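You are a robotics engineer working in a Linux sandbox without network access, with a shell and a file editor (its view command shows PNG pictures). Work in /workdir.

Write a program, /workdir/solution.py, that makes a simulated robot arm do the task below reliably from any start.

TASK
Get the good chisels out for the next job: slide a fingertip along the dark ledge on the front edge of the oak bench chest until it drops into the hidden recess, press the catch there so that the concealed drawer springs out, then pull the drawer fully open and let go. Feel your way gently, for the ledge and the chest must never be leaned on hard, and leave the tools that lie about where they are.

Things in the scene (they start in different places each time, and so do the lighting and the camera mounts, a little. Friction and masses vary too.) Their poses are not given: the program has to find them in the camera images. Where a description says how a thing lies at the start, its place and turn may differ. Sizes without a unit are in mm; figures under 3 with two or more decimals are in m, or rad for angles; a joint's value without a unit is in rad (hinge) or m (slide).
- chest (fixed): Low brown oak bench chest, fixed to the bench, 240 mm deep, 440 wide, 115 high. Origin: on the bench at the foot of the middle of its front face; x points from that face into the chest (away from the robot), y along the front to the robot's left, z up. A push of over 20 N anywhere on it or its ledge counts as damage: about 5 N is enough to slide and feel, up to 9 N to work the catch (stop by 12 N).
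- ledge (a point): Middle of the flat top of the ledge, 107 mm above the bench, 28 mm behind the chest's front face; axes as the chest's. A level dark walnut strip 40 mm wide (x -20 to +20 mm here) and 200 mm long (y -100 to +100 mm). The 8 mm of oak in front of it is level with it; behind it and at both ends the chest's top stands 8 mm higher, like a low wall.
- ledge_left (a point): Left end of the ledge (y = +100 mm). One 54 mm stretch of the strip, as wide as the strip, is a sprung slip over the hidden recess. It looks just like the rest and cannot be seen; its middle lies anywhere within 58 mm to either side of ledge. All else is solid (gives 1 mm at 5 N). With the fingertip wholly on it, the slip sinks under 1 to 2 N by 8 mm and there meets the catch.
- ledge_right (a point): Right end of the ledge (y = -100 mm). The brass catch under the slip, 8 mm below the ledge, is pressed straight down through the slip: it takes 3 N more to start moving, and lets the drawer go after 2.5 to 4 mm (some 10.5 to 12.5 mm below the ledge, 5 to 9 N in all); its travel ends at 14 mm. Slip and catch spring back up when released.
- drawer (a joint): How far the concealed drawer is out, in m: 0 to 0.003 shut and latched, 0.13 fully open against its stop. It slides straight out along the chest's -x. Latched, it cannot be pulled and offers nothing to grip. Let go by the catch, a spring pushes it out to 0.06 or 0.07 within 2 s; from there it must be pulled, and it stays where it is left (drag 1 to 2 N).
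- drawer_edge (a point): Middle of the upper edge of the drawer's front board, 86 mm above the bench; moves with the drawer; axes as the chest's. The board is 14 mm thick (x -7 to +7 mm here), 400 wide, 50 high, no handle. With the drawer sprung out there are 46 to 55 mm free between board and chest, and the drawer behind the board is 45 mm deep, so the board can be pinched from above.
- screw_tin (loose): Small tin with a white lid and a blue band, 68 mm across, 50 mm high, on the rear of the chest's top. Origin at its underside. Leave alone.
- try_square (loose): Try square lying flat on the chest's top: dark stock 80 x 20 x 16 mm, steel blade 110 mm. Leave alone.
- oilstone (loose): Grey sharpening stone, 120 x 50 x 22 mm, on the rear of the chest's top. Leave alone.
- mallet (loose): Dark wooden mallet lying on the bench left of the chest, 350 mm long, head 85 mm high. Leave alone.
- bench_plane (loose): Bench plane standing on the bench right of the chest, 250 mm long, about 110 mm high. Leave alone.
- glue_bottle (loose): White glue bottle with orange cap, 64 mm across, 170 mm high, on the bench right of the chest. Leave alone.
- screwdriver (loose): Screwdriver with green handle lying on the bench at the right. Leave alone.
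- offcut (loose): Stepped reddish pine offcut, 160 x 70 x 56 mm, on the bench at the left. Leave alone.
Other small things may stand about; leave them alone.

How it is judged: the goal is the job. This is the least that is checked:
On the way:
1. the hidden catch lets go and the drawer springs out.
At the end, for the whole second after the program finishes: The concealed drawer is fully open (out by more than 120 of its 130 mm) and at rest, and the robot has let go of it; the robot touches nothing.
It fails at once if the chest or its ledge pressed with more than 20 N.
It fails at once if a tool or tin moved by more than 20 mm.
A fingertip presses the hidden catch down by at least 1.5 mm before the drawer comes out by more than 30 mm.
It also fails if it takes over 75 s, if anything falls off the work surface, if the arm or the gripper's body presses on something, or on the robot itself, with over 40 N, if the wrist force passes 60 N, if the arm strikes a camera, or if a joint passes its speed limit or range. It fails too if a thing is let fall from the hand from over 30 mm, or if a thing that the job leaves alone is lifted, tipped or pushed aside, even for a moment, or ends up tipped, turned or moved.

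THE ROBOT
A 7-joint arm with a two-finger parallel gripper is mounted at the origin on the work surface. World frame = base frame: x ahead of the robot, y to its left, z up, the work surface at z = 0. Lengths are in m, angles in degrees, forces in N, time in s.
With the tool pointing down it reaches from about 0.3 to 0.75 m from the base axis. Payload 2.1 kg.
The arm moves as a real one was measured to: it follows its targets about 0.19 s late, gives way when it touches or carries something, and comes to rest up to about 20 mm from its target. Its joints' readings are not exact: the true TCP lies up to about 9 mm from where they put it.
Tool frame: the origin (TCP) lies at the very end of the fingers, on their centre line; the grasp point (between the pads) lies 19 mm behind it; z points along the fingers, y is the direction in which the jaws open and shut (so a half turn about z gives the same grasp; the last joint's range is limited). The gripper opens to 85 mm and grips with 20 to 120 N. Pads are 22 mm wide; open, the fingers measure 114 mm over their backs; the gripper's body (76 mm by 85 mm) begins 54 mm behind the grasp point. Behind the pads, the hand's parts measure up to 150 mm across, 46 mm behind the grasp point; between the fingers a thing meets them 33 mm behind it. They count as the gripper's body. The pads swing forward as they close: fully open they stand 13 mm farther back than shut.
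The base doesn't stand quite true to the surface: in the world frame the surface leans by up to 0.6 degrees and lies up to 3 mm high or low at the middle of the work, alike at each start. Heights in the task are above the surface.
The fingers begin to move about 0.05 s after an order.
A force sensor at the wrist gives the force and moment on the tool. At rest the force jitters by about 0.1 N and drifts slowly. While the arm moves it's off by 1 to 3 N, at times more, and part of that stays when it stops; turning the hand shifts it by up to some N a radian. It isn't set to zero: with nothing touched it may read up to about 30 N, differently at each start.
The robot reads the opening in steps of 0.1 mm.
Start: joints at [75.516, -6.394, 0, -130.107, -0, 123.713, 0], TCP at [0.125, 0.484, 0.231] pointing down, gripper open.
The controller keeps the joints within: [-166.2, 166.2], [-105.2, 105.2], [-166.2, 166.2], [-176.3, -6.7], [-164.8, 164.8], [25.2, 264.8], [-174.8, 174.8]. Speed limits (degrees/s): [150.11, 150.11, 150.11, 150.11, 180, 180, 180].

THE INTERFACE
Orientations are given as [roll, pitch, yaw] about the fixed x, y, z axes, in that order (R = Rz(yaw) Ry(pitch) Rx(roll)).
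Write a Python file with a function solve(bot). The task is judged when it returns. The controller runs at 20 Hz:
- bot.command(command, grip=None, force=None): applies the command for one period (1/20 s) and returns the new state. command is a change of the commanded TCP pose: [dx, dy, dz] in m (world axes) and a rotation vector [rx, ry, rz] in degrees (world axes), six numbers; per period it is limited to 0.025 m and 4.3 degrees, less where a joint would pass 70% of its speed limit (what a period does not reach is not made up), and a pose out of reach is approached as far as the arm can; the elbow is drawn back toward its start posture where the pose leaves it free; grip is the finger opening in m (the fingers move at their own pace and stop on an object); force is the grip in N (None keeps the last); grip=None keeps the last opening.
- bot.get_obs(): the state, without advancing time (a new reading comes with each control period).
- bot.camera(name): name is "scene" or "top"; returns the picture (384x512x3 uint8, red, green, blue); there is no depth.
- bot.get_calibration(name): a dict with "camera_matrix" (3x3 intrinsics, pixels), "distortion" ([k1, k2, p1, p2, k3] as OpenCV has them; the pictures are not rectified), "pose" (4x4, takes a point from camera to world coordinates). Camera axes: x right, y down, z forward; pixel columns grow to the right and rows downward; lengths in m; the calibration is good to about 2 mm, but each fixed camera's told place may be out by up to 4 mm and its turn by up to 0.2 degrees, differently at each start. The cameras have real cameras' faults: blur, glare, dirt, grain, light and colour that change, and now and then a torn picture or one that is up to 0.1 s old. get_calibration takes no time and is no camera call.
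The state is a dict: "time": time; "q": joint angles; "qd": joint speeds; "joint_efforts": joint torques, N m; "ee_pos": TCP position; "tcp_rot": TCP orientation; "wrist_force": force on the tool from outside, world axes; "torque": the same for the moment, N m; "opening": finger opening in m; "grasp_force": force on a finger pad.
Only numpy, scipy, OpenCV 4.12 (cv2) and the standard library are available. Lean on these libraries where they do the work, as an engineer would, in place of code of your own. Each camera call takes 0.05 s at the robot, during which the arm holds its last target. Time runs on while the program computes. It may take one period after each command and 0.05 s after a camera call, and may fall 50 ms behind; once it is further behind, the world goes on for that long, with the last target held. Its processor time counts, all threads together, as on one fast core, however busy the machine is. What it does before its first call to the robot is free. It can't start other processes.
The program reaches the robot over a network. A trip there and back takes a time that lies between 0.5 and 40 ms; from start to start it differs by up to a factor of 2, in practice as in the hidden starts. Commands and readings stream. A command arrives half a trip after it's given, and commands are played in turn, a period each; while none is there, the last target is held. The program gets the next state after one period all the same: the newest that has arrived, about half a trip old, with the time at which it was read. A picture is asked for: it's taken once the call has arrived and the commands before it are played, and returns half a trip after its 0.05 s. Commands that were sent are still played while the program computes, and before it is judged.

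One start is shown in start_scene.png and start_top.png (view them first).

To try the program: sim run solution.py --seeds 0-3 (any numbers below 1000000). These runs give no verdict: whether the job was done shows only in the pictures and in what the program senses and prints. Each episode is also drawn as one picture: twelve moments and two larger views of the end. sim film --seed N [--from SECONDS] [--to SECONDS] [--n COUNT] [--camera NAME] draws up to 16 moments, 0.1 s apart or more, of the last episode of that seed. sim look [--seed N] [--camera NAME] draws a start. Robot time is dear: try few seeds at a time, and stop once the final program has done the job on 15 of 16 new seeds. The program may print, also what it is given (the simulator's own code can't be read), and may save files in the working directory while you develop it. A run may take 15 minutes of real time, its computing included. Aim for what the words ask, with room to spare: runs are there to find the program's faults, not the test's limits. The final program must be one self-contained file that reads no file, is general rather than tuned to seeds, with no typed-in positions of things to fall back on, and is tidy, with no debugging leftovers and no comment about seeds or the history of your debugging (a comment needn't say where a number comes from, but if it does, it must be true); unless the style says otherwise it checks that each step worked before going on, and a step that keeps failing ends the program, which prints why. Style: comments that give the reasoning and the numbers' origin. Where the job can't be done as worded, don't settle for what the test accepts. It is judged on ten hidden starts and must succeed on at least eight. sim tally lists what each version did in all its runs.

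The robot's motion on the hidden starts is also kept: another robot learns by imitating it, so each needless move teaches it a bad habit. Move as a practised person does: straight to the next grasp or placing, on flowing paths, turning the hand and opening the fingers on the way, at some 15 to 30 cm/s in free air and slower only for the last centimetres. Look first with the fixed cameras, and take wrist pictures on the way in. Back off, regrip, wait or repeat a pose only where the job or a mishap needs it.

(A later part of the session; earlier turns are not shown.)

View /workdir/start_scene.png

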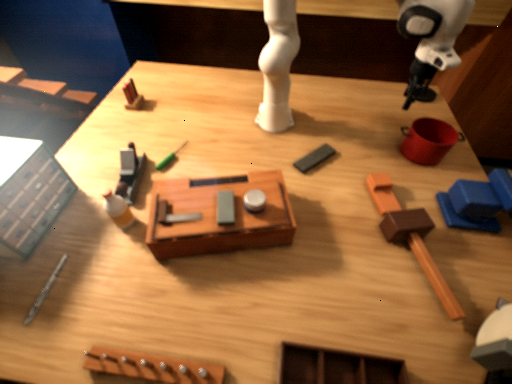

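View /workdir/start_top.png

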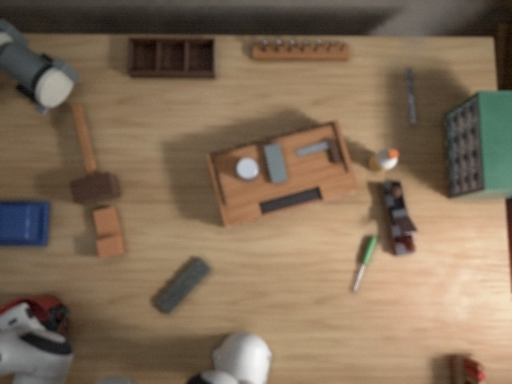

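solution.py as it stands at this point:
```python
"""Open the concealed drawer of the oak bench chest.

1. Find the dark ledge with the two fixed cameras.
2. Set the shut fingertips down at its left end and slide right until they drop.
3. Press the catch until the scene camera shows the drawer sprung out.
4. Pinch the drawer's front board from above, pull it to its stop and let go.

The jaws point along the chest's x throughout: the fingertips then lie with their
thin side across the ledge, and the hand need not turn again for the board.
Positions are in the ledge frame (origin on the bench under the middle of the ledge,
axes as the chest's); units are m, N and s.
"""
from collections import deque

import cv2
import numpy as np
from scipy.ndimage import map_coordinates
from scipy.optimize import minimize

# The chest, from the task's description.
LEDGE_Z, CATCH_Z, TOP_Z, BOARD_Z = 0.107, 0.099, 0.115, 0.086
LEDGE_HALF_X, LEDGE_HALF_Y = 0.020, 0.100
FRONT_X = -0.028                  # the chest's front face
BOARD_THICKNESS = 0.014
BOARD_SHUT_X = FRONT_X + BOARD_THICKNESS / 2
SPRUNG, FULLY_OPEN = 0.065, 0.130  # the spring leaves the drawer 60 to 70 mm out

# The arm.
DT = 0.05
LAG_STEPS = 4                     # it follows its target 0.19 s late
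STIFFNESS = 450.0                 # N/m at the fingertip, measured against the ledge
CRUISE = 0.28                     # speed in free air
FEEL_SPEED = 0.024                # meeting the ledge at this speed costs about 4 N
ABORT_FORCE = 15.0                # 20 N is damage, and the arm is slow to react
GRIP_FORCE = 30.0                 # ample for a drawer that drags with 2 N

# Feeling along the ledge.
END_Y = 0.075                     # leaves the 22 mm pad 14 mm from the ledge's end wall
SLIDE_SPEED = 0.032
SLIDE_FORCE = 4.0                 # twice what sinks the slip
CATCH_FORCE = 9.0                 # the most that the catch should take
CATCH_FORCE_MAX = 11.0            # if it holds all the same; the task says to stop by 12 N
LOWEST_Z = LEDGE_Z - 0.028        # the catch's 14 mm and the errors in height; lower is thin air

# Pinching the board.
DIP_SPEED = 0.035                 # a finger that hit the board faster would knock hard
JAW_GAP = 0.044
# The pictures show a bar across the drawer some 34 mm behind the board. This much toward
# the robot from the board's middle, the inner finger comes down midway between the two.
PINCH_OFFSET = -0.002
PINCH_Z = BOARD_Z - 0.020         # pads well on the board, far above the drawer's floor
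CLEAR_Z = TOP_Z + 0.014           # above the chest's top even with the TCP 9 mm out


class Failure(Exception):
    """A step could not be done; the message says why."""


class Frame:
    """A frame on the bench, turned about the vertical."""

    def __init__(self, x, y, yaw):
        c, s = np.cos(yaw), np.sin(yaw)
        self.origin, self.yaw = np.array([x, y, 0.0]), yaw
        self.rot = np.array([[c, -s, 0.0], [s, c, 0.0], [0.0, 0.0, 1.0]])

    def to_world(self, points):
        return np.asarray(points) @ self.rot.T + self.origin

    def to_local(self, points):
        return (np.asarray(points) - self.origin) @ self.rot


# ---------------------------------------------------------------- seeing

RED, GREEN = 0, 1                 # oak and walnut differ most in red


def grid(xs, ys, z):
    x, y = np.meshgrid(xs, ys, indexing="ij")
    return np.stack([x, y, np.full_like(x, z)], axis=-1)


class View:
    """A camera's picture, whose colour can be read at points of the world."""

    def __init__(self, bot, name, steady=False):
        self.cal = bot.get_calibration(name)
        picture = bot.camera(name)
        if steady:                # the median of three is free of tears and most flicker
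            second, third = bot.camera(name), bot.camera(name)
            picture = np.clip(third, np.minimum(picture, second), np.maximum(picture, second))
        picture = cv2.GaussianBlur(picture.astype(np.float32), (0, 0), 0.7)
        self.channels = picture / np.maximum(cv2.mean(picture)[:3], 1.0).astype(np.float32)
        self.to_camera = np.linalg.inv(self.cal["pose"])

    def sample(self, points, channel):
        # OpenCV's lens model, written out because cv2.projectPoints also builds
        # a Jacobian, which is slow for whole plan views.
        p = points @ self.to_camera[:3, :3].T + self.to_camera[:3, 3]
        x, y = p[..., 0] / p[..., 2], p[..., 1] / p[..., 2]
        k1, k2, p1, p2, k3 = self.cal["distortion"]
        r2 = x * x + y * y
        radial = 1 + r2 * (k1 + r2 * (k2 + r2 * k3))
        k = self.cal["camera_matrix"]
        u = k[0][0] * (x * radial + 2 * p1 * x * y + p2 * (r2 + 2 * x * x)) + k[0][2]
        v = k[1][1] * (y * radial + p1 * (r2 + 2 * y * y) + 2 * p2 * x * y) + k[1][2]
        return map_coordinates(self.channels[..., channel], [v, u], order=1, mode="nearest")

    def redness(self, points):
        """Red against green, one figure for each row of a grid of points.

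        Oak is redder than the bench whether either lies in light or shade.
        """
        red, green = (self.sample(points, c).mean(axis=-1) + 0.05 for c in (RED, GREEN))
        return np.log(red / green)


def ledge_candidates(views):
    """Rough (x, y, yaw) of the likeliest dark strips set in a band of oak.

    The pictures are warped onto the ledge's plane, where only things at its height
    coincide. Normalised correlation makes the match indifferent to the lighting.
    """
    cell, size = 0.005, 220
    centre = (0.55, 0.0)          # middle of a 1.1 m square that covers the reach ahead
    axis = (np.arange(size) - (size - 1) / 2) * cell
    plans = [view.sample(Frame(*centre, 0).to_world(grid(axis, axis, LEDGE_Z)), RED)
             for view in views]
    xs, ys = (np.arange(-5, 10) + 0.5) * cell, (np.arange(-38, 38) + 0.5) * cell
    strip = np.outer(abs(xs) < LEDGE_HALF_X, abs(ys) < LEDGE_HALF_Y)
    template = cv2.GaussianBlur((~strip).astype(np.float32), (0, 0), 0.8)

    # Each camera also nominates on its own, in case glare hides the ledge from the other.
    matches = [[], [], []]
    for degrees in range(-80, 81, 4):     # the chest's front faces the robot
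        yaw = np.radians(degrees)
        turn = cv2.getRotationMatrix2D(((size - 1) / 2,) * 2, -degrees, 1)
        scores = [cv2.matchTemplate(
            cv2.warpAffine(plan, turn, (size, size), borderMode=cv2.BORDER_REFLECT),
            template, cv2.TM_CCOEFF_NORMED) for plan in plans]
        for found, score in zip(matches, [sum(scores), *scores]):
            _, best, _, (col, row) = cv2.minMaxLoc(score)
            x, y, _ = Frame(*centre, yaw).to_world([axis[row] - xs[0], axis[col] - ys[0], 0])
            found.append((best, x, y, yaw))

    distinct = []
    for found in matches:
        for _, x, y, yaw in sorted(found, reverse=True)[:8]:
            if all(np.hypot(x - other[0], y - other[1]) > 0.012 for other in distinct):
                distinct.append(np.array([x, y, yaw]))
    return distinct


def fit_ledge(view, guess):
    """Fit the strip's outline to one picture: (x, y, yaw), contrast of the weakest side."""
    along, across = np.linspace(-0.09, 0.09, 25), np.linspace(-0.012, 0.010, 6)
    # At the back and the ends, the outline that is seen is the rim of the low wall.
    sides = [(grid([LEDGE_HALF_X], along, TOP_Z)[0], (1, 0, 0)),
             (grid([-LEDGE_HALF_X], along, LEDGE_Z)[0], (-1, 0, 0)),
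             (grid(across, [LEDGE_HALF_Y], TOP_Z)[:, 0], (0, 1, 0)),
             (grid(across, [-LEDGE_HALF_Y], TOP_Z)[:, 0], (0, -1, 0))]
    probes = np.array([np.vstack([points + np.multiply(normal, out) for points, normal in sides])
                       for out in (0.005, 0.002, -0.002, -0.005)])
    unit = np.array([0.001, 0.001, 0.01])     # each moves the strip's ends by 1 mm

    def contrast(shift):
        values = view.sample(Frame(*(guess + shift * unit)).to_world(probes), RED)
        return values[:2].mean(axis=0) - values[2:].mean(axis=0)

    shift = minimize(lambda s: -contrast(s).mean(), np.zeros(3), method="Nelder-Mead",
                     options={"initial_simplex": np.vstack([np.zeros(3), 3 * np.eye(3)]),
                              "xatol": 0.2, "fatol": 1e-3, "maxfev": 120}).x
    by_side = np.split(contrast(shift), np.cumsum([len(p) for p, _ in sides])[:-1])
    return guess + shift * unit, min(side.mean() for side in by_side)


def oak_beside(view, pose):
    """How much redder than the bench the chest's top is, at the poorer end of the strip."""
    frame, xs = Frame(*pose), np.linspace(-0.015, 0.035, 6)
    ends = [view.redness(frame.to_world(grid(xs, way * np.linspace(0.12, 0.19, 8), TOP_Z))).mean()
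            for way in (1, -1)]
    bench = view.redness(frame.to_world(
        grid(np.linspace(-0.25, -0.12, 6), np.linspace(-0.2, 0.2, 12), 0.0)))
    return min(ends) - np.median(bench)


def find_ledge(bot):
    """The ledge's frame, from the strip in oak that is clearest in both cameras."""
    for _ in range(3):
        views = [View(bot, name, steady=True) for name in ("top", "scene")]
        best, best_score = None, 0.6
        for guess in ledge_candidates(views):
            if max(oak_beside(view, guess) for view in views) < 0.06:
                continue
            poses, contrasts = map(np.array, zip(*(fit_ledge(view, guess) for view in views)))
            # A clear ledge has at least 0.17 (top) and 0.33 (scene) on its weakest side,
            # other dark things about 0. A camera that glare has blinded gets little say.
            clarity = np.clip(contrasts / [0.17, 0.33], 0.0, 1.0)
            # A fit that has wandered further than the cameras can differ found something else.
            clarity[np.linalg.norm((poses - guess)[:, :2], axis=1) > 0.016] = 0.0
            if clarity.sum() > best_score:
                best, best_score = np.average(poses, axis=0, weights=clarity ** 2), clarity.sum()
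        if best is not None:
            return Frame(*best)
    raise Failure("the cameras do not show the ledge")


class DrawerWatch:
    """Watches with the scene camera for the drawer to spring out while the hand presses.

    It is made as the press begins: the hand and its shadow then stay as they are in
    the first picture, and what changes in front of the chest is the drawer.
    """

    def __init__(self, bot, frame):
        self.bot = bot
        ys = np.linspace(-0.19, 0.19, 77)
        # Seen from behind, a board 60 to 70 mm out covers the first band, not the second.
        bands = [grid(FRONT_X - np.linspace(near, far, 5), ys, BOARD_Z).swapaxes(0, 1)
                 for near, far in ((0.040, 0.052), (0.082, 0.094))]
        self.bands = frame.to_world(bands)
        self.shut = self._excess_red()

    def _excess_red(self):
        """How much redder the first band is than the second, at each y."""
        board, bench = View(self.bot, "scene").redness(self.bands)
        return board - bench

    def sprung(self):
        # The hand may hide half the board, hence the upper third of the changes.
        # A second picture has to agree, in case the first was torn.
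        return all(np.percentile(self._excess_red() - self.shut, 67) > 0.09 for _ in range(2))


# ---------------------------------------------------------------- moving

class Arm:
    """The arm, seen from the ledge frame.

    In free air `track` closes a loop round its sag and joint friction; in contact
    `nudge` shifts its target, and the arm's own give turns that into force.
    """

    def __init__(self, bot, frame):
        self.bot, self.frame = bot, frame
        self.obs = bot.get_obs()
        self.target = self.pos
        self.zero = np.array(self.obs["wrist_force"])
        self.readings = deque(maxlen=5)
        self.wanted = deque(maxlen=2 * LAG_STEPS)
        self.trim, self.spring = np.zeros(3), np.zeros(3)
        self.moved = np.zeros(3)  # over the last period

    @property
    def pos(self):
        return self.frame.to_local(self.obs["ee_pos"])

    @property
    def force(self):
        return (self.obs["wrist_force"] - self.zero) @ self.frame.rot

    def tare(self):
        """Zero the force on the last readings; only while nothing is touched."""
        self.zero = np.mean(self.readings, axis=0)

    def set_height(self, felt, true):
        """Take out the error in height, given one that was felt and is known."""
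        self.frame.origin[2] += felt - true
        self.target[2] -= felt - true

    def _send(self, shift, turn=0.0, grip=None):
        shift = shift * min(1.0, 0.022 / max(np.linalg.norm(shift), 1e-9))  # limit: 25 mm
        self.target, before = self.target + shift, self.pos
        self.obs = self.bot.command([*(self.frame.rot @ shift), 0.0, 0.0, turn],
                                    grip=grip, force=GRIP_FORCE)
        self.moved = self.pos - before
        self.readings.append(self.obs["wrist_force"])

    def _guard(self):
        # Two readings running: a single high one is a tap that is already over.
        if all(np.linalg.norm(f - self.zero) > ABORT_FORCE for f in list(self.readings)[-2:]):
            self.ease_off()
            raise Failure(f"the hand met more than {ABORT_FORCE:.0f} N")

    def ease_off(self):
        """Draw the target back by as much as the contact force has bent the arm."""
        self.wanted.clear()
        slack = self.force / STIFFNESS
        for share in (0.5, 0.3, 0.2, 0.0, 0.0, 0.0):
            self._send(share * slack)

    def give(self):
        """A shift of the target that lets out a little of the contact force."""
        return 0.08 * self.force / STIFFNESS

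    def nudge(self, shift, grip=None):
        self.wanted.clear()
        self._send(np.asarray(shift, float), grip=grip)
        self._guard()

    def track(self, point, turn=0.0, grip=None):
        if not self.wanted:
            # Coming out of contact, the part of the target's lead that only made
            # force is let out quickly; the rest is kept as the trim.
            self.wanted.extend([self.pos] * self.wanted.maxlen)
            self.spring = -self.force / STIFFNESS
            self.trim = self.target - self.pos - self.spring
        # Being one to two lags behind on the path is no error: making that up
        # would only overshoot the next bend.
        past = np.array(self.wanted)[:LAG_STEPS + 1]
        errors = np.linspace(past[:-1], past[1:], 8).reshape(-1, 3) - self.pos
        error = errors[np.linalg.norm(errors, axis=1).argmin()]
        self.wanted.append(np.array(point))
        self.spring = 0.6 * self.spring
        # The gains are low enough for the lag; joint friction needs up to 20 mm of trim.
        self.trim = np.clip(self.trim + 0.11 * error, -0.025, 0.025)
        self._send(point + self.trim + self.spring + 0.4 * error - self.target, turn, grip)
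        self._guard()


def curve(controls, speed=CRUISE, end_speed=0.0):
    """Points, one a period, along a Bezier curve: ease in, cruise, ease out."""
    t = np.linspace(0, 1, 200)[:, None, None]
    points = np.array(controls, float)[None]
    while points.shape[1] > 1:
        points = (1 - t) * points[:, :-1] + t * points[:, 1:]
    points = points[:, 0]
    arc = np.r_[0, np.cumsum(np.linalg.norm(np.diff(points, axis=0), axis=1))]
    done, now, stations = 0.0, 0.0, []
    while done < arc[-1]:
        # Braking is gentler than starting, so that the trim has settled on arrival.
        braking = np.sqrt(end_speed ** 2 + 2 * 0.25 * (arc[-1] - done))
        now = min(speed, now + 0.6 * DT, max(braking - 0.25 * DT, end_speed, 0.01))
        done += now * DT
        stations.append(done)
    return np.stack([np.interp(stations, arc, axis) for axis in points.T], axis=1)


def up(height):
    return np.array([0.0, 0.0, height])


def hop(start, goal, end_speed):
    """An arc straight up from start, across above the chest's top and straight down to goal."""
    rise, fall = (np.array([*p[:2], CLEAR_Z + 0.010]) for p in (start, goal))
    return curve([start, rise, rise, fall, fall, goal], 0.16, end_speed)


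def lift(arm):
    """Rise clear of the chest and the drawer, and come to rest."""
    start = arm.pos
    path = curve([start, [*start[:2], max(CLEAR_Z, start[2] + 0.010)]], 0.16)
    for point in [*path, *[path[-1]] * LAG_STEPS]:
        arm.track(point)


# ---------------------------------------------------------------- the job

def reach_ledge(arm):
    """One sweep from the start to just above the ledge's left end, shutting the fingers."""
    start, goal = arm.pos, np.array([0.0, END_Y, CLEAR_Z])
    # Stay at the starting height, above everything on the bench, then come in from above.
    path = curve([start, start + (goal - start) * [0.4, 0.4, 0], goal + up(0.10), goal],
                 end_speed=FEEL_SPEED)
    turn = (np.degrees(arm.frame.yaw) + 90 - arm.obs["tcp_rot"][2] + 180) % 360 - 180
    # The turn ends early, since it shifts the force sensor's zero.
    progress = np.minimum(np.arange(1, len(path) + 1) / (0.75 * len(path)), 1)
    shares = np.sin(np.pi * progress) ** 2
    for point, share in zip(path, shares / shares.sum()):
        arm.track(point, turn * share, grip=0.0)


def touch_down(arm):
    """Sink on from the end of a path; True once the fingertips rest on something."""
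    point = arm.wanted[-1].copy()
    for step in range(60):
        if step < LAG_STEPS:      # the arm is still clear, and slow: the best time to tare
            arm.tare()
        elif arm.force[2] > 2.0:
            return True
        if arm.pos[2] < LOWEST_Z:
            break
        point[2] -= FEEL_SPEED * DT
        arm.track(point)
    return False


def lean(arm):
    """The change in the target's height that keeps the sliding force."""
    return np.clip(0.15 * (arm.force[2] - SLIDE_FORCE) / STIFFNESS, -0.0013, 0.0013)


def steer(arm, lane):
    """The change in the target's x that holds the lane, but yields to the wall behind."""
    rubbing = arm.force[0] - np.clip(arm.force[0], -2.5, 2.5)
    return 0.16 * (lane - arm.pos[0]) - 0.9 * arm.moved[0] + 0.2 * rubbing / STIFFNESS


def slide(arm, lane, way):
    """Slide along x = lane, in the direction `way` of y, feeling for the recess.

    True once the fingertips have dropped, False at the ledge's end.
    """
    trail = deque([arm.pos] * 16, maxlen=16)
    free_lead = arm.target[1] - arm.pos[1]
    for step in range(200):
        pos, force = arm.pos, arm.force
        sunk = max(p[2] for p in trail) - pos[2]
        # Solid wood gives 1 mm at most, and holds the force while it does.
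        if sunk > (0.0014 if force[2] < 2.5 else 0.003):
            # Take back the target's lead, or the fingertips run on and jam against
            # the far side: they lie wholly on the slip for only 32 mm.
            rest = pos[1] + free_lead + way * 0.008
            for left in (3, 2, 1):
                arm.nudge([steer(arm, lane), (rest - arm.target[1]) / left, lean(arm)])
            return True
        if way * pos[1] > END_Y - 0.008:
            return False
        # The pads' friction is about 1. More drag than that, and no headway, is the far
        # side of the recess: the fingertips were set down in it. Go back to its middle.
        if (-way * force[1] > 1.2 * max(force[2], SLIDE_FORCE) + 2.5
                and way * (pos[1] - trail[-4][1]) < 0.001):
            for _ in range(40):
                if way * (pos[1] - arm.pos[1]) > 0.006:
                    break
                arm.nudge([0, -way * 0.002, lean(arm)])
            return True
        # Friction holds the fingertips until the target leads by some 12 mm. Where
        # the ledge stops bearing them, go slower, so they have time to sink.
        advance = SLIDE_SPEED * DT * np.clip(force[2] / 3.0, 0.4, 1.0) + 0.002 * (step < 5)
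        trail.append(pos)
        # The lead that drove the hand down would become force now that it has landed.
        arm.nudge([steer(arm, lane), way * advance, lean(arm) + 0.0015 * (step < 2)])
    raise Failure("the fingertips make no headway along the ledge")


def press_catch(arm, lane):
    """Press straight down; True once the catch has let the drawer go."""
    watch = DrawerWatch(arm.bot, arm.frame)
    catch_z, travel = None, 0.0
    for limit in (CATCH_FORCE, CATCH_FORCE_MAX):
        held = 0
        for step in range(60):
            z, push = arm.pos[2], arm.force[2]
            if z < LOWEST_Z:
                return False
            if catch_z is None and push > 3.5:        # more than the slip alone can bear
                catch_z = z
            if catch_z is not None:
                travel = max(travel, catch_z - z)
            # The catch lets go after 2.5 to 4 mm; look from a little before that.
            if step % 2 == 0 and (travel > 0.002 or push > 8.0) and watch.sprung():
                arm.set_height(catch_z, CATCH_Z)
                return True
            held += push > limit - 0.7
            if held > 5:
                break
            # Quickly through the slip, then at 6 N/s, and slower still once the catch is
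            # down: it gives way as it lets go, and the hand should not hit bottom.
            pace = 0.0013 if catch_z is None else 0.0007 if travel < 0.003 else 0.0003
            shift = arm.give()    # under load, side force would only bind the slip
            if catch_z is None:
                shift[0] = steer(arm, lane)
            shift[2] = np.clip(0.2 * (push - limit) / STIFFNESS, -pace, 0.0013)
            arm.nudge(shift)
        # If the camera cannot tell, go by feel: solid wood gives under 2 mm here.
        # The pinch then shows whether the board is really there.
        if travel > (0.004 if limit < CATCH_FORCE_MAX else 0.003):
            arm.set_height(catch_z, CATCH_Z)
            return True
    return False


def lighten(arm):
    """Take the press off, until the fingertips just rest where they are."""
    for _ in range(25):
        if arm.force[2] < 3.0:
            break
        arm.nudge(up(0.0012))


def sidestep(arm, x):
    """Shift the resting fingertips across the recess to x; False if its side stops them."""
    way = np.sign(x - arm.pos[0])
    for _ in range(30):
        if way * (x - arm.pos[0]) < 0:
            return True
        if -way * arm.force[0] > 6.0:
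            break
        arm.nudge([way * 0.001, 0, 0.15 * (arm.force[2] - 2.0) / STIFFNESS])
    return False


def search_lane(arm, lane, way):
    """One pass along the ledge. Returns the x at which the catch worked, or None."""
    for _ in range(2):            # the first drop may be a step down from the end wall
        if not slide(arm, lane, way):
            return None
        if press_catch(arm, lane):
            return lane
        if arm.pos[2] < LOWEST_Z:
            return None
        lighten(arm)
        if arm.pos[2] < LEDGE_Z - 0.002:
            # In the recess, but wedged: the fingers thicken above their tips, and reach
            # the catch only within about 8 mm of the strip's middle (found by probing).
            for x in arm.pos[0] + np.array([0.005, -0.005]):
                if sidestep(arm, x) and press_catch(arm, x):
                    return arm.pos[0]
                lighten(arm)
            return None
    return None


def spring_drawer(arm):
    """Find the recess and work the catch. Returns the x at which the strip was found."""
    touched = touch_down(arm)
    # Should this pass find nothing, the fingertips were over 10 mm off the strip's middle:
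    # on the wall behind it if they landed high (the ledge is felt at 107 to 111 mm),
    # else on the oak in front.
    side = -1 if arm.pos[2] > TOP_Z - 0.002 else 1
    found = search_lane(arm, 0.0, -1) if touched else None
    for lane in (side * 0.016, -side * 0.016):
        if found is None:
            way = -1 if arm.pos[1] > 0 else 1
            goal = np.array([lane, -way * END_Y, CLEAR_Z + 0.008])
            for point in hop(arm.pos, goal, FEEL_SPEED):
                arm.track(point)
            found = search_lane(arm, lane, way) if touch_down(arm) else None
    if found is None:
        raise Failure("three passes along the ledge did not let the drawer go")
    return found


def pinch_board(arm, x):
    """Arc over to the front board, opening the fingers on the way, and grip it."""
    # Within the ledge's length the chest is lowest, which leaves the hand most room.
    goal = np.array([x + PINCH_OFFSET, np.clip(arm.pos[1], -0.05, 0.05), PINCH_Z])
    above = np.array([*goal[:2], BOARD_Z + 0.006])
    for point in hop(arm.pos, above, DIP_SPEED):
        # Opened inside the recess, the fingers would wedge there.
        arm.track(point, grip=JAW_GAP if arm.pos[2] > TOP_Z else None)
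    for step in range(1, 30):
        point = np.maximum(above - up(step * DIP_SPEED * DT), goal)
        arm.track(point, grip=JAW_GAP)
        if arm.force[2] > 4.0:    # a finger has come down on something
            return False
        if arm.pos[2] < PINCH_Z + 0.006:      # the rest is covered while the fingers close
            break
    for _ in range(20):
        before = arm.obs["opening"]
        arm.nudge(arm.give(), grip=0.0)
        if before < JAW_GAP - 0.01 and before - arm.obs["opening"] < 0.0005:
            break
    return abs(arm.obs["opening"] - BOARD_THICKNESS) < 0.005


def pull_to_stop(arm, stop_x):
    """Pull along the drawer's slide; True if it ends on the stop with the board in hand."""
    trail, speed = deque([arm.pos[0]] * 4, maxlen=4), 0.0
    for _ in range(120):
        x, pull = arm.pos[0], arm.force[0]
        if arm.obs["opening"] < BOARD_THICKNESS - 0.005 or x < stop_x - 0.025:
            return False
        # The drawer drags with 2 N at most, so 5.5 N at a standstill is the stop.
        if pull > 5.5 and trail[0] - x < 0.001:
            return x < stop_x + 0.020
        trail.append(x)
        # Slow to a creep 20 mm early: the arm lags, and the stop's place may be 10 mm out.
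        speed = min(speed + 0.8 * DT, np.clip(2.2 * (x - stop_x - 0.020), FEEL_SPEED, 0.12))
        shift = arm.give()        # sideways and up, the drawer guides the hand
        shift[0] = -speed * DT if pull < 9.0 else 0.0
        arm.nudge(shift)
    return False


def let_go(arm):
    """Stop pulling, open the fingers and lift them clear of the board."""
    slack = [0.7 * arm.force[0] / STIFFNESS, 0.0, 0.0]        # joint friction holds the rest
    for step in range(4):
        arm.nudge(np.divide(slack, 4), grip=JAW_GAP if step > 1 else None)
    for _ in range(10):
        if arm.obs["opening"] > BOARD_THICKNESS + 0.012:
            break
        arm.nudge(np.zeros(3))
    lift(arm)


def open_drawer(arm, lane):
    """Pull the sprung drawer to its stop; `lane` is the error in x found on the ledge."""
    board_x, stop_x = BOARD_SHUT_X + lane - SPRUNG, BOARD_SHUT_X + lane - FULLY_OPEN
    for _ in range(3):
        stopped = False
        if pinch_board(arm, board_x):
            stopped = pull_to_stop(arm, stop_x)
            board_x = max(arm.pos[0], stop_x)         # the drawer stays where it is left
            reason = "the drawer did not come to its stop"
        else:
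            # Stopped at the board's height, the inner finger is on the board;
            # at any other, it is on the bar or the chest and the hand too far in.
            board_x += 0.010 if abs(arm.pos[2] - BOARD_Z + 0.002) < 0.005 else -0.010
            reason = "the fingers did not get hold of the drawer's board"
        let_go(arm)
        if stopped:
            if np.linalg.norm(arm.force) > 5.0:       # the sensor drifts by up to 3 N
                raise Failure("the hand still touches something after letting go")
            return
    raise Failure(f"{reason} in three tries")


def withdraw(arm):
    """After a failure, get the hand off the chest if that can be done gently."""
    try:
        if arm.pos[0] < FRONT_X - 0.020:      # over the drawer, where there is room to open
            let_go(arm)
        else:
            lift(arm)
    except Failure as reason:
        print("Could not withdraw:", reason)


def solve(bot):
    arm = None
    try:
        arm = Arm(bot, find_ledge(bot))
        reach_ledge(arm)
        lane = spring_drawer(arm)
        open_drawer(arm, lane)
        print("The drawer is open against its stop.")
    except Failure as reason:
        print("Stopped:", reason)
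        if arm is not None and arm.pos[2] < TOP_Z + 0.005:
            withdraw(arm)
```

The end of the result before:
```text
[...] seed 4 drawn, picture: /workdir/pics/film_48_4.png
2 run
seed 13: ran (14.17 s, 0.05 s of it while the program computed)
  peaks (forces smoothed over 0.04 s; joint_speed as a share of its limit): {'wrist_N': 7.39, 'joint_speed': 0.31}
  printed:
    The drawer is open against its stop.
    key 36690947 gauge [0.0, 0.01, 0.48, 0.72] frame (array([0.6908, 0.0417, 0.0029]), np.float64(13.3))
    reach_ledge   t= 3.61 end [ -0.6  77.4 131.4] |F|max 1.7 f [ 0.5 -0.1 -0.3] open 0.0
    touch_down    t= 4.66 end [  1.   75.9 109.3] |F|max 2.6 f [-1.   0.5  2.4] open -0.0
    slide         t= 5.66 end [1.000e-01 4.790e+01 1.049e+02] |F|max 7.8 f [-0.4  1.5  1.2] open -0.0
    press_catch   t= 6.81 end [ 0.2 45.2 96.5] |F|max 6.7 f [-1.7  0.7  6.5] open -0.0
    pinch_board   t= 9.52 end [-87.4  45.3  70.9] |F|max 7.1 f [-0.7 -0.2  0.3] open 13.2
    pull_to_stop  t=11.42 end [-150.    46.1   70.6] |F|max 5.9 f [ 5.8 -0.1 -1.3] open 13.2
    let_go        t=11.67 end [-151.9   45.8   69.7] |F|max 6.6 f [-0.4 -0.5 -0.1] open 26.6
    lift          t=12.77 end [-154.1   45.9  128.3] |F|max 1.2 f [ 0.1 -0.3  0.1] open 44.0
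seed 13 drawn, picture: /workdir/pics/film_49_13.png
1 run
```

```bash
cd /workdir; python3 - <<'E'
s=open('solution.py').read()
def sub(a,b):
    global s
    assert a in s,a
    s=s.replace(a,b)
sub('''        # The drawer drags with 2 N at most, so 5.5 N at a standstill is the stop.
        if pull > 5.5 and trail[0] - x < 0.001:
            return x < stop_x + 0.020
''','''        # The drawer drags with 2 N at most and the sensor may add 3, so 5.5 N at a
        # standstill is the stop, if it comes where the stop should be; else it is a jam.
        near_stop = x < stop_x + 0.020
        if trail[0] - x < 0.001 and pull > (5.5 if near_stop else 9.0):
            return near_stop
''')
sub("# the median of three is free of tears and most flicker","# the median of three outvotes a torn picture and flicker")
sub("        best, best_score = None, 0.6\n","        best, best_score = None, 0.6          # one camera's fairly clear view will do\n")
sub("            if max(oak_beside","            # Measured beside the ledge, the better camera gives 0.11 or more.\n            if max(oak_beside")
sub("A clear ledge has at least 0.17 (top) and 0.33 (scene) on its weakest side,\n            # other dark things about 0. A camera that glare has blinded gets little say.",
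    "A clear ledge measures from about 0.17 (top) and 0.33 (scene) upward on its\n            # weakest side. A camera that glare has blinded gets little say.")
sub('''        # The hand may hide half the board, hence the upper third of the changes.
        # A second picture has to agree, in case the first was torn.
''','''        # The hand may hide half the board, hence the upper third of the changes: they
        # measure about 0.02 while it is shut and 0.16 or more once it is out.
        # A second picture has to agree, in case the first was torn.
''')
sub('''    ends = [view.redness(frame.to_world(grid(xs, way * np.linspace(0.12, 0.19, 8), TOP_Z))).mean()
            for way in (1, -1)]
''','''    ys = np.linspace(0.12, 0.19, 8)
    ends = [view.redness(frame.to_world(grid(xs, way * ys, TOP_Z))).mean() for way in (1, -1)]
''')
sub("            board_x += 0.010 if abs(arm.pos[2] - BOARD_Z + 0.002) < 0.005 else -0.010\n","            board_x += 0.010 if -0.007 < arm.pos[2] - BOARD_Z < 0.003 else -0.010\n")
sub("def up(height):","def up(height):")
open('solution.py','w').write(s)
E
python3 -m py_compile solution.py; md5sum solution.py; sim run solution.py --seeds 1000-1007
```

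```text
07760f466d259366888e763839e9dc33  solution.py
seed 1000: ran (15.27 s)
  peaks (forces smoothed over 0.04 s; joint_speed as a share of its limit): {'wrist_N': 7.27, 'joint_speed': 0.34}
  printed:
    The drawer is open against its stop.
seed 1001: ran (17.22 s, 0.06 s of it while the program computed)
  peaks (forces smoothed over 0.04 s; joint_speed as a share of its limit): {'wrist_N': 9.28, 'joint_speed': 0.36}
  printed:
    The drawer is open against its stop.
seed 1002: ran (14.6 s, 0.08 s of it while the program computed)
  peaks (forces smoothed over 0.04 s; joint_speed as a share of its limit): {'wrist_N': 7.13, 'joint_speed': 0.25}
  printed:
    The drawer is open against its stop.
seed 1003: ran (13.71 s, 0.05 s of it while the program computed)
  peaks (forces smoothed over 0.04 s; joint_speed as a share of its limit): {'wrist_N': 8.43, 'joint_speed': 0.39}
  printed:
    The drawer is open against its stop.
seed 1004: ran (15.72 s, 0.06 s of it while the program computed)
  peaks (forces smoothed over 0.04 s; joint_speed as a share of its limit): {'wrist_N': 8.1, 'joint_speed': 0.23}
  printed:
    The drawer is open against its stop.
seed 1005: ran (14.07 s)
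  peaks (forces smoothed over 0.04 s; joint_speed as a share of its limit): {'wrist_N': 7.85, 'joint_speed': 0.28}
  printed:
    The drawer is open against its stop.
seed 1006: ran (14.41 s)
  peaks (forces smoothed over 0.04 s; joint_speed as a share of its limit): {'wrist_N': 8.15, 'joint_speed': 0.29}
  printed:
    The drawer is open against its stop.
seed 1007: ran (15.51 s, 0.05 s of it while the program computed)
  peaks (forces smoothed over 0.04 s; joint_speed as a share of its limit): {'wrist_N': 7.93, 'joint_speed': 0.27}
  printed:
    The drawer is open against its stop.
seed 1000 drawn, picture: /workdir/pics/film_57_1000.png
seed 1001 drawn, picture: /workdir/pics/film_57_1001.png
seed 1002 drawn, picture: /workdir/pics/film_57_1002.png
seed 1003 drawn, picture: /workdir/pics/film_57_1003.png
seed 1004 drawn, picture: /workdir/pics/film_57_1004.png
seed 1005 drawn, picture: /workdir/pics/film_57_1005.png
seed 1006 drawn, picture: /workdir/pics/film_57_1006.png
seed 1007 drawn, picture: /workdir/pics/film_57_1007.png
8 run
```

```bash
cd /workdir; cat > ends.py <<'E'
import cv2,glob,sys,numpy as np
t=[]
for s in range(int(sys.argv[1]),int(sys.argv[1])+8):
    im=cv2.imread(glob.glob(f'pics/film_*_{s}.png')[0]); a=im[:225,:300]; b=im[450:675,900:]
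    diff=cv2.resize((cv2.absdiff(cv2.GaussianBlur(a,(0,0),.8),cv2.GaussianBlur(b,(0,0),.8)).astype('f4')*5).clip(0,255).astype('u1'),(400,300))
    end=cv2.resize(im[675:,600:],(400,300),interpolation=cv2.INTER_AREA); cv2.putText(end,str(s),(5,295),0,.6,(0,255,255),2)
    t.append(np.hstack([end,diff]))
cv2.imwrite('pics/ends.png',np.vstack([np.hstack(t[i:i+2]) for i in range(0,8,2)]))
E
python3 ends.py 1000
```

View /workdir/pics/ends.png

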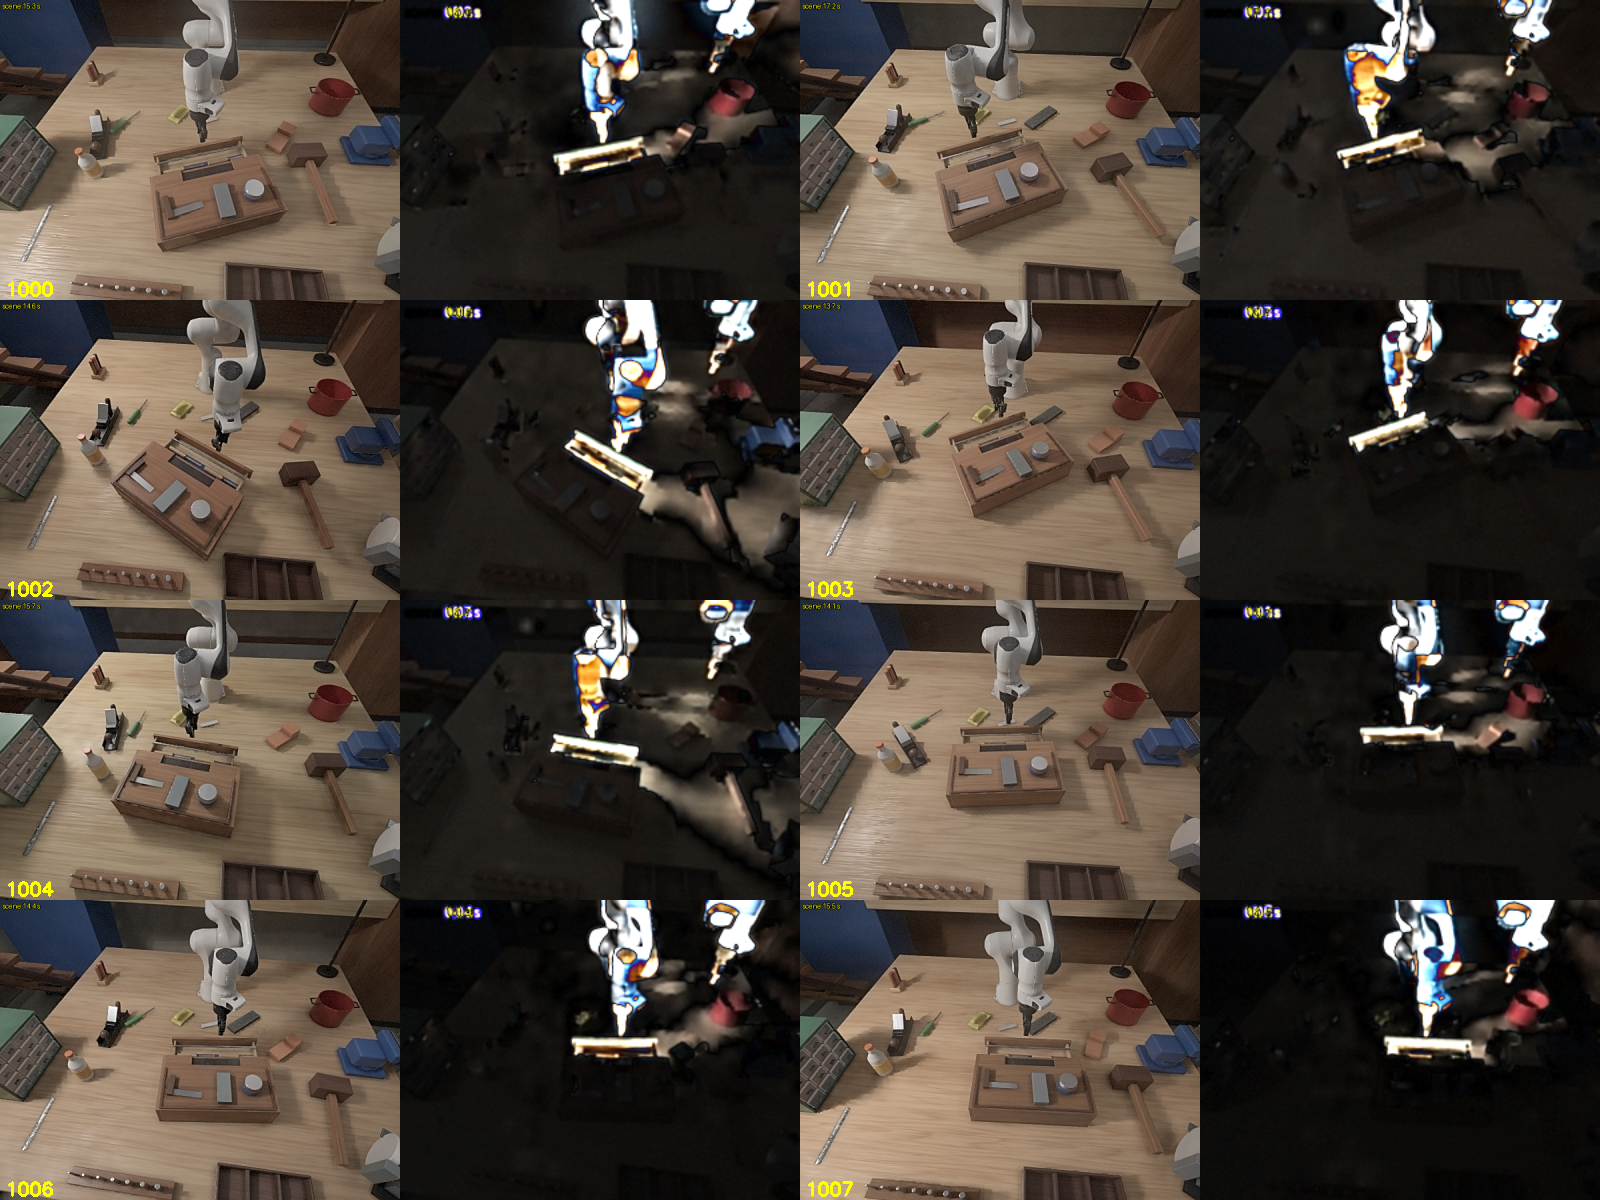

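```bash
cd /workdir; sim run solution.py --seeds 1008-1015 | grep -v drawn; python3 ends.py 1008; md5sum solution.py; sim tally | tail -30
```

View /workdir/pics/ends.png

```text
seed 1008: ran (15.92 s)
  peaks (forces smoothed over 0.04 s; joint_speed as a share of its limit): {'wrist_N': 7.32, 'joint_speed': 0.39}
  printed:
    The drawer is open against its stop.
seed 1009: ran (17.61 s, 0.05 s of it while the program computed)
  peaks (forces smoothed over 0.04 s; joint_speed as a share of its limit): {'wrist_N': 7.8, 'joint_speed': 0.24}
  printed:
    The drawer is open against its stop.
seed 1010: ran (16.92 s)
  peaks (forces smoothed over 0.04 s; joint_speed as a share of its limit): {'wrist_N': 8.59, 'joint_speed': 0.29}
  printed:
    The drawer is open against its stop.
seed 1011: ran (13.62 s)
  peaks (forces smoothed over 0.04 s; joint_speed as a share of its limit): {'wrist_N': 7.45, 'joint_speed': 0.3}
  printed:
    The drawer is open against its stop.
seed 1012: ran (13.31 s)
  peaks (forces smoothed over 0.04 s; joint_speed as a share of its limit): {'wrist_N': 7.23, 'joint_speed': 0.24}
  printed:
    The drawer is open against its stop.
seed 1013: ran (14.52 s, 0.05 s of it while the program computed)
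  peaks (forces smoothed over 0.04 s; joint_speed as a share of its limit): {'wrist_N': 8.3, 'joint_speed': 0.26}
  printed:
    The drawer is open against its stop.
seed 1014: ran (15.22 s, 0.07 s of it while the program computed)
  peaks (forces smoothed over 0.04 s; joint_speed as a share of its limit): {'wrist_N': 7.13, 'joint_speed': 0.42}
  printed:
    The drawer is open against its stop.
seed 1015: ran (15.91 s, 0.09 s of it while the program computed)
  peaks (forces smoothed over 0.04 s; joint_speed as a share of its limit): {'wrist_N': 7.61, 'joint_speed': 0.3}
  printed:
    The drawer is open against its stop.
8 run
07760f466d259366888e763839e9dc33  solution.py
versions 1-10: 36 runs
version 11, f_onslip.py: 1 runs, on seeds 10; peak wrist force 10 N, highest fall 0 mm, largest shift of a thing to be left alone 0 mm
version 12, f_blind_miss.py: 1 runs, on seeds 8; peak wrist force 11 N, highest fall 0 mm, largest shift of a thing to be left alone 0 mm
version 13, f_frontoak.py: 1 runs, on seeds 7; peak wrist force 12 N, highest fall 0 mm, largest shift of a thing to be left alone 0 mm
version 14, f_blind_miss.py: 1 runs, on seeds 8; peak wrist force 16 N, highest fall 0 mm, largest shift of a thing to be left alone 0 mm
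version 15, probe.py: 1 runs, on seeds 6; peak wrist force 12 N, highest fall 0 mm, largest shift of a thing to be left alone 0 mm
version 16, f_wedge_front.py: 1 runs, on seeds 7; peak wrist force 10 N, highest fall 0 mm, largest shift of a thing to be left alone 0 mm
version 17, f_wedge_rear.py: 1 runs, on seeds 8; peak wrist force 12 N, highest fall 0 mm, largest shift of a thing to be left alone 0 mm
version 18, f_frontoak.py: 1 runs, on seeds 7; peak wrist force 11 N, highest fall 0 mm, largest shift of a thing to be left alone 0 mm
version 19, f_bar.py: 1 runs, on seeds 8; peak wrist force 8 N, highest fall 0 mm, largest shift of a thing to be left alone 0 mm
version 20, f_board.py: 1 runs, on seeds 5; peak wrist force 11 N, highest fall 0 mm, largest shift of a thing to be left alone 0 mm
version 21, dev.py: 3 runs, on seeds 3-4,13; peak wrist force 8 N, highest fall 0 mm, largest shift of a thing to be left alone 0 mm
version 22, solution.py as it stands: 16 runs, on seeds 1000-1015; peak wrist force 9 N, highest fall 0 mm, largest shift of a thing to be left alone 0 mm
```

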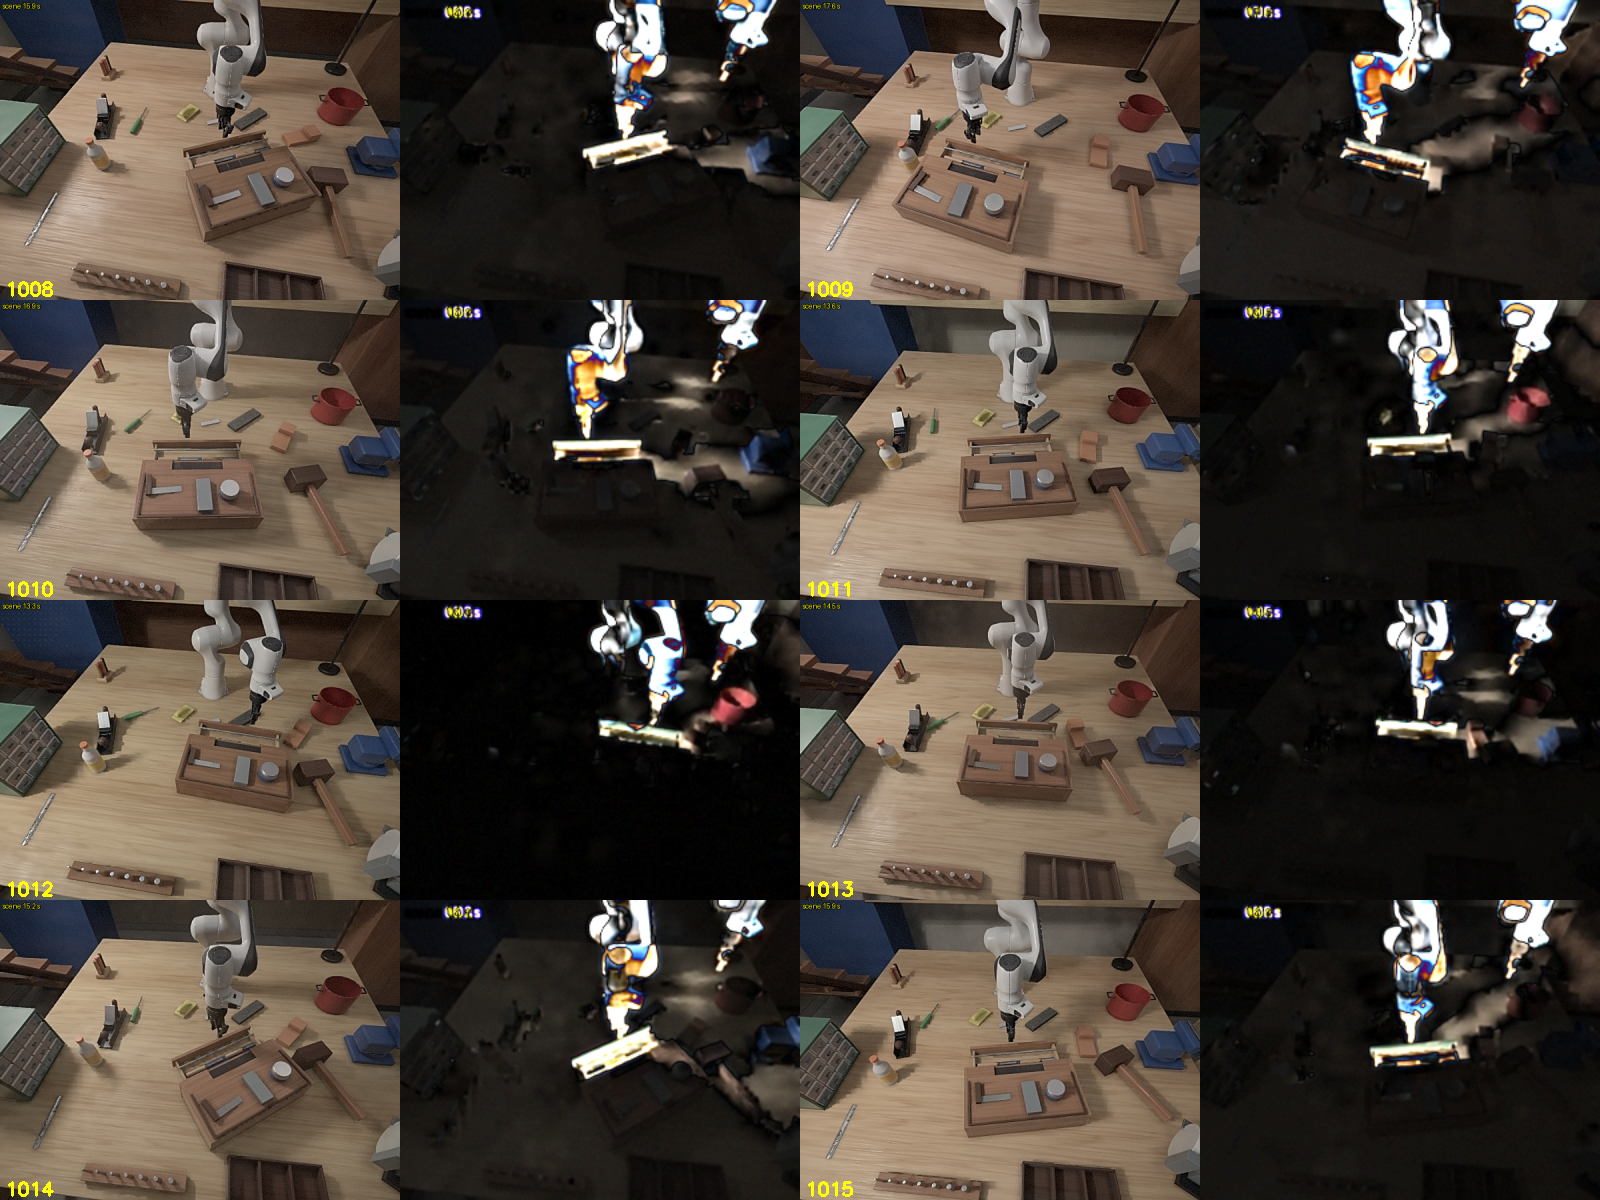

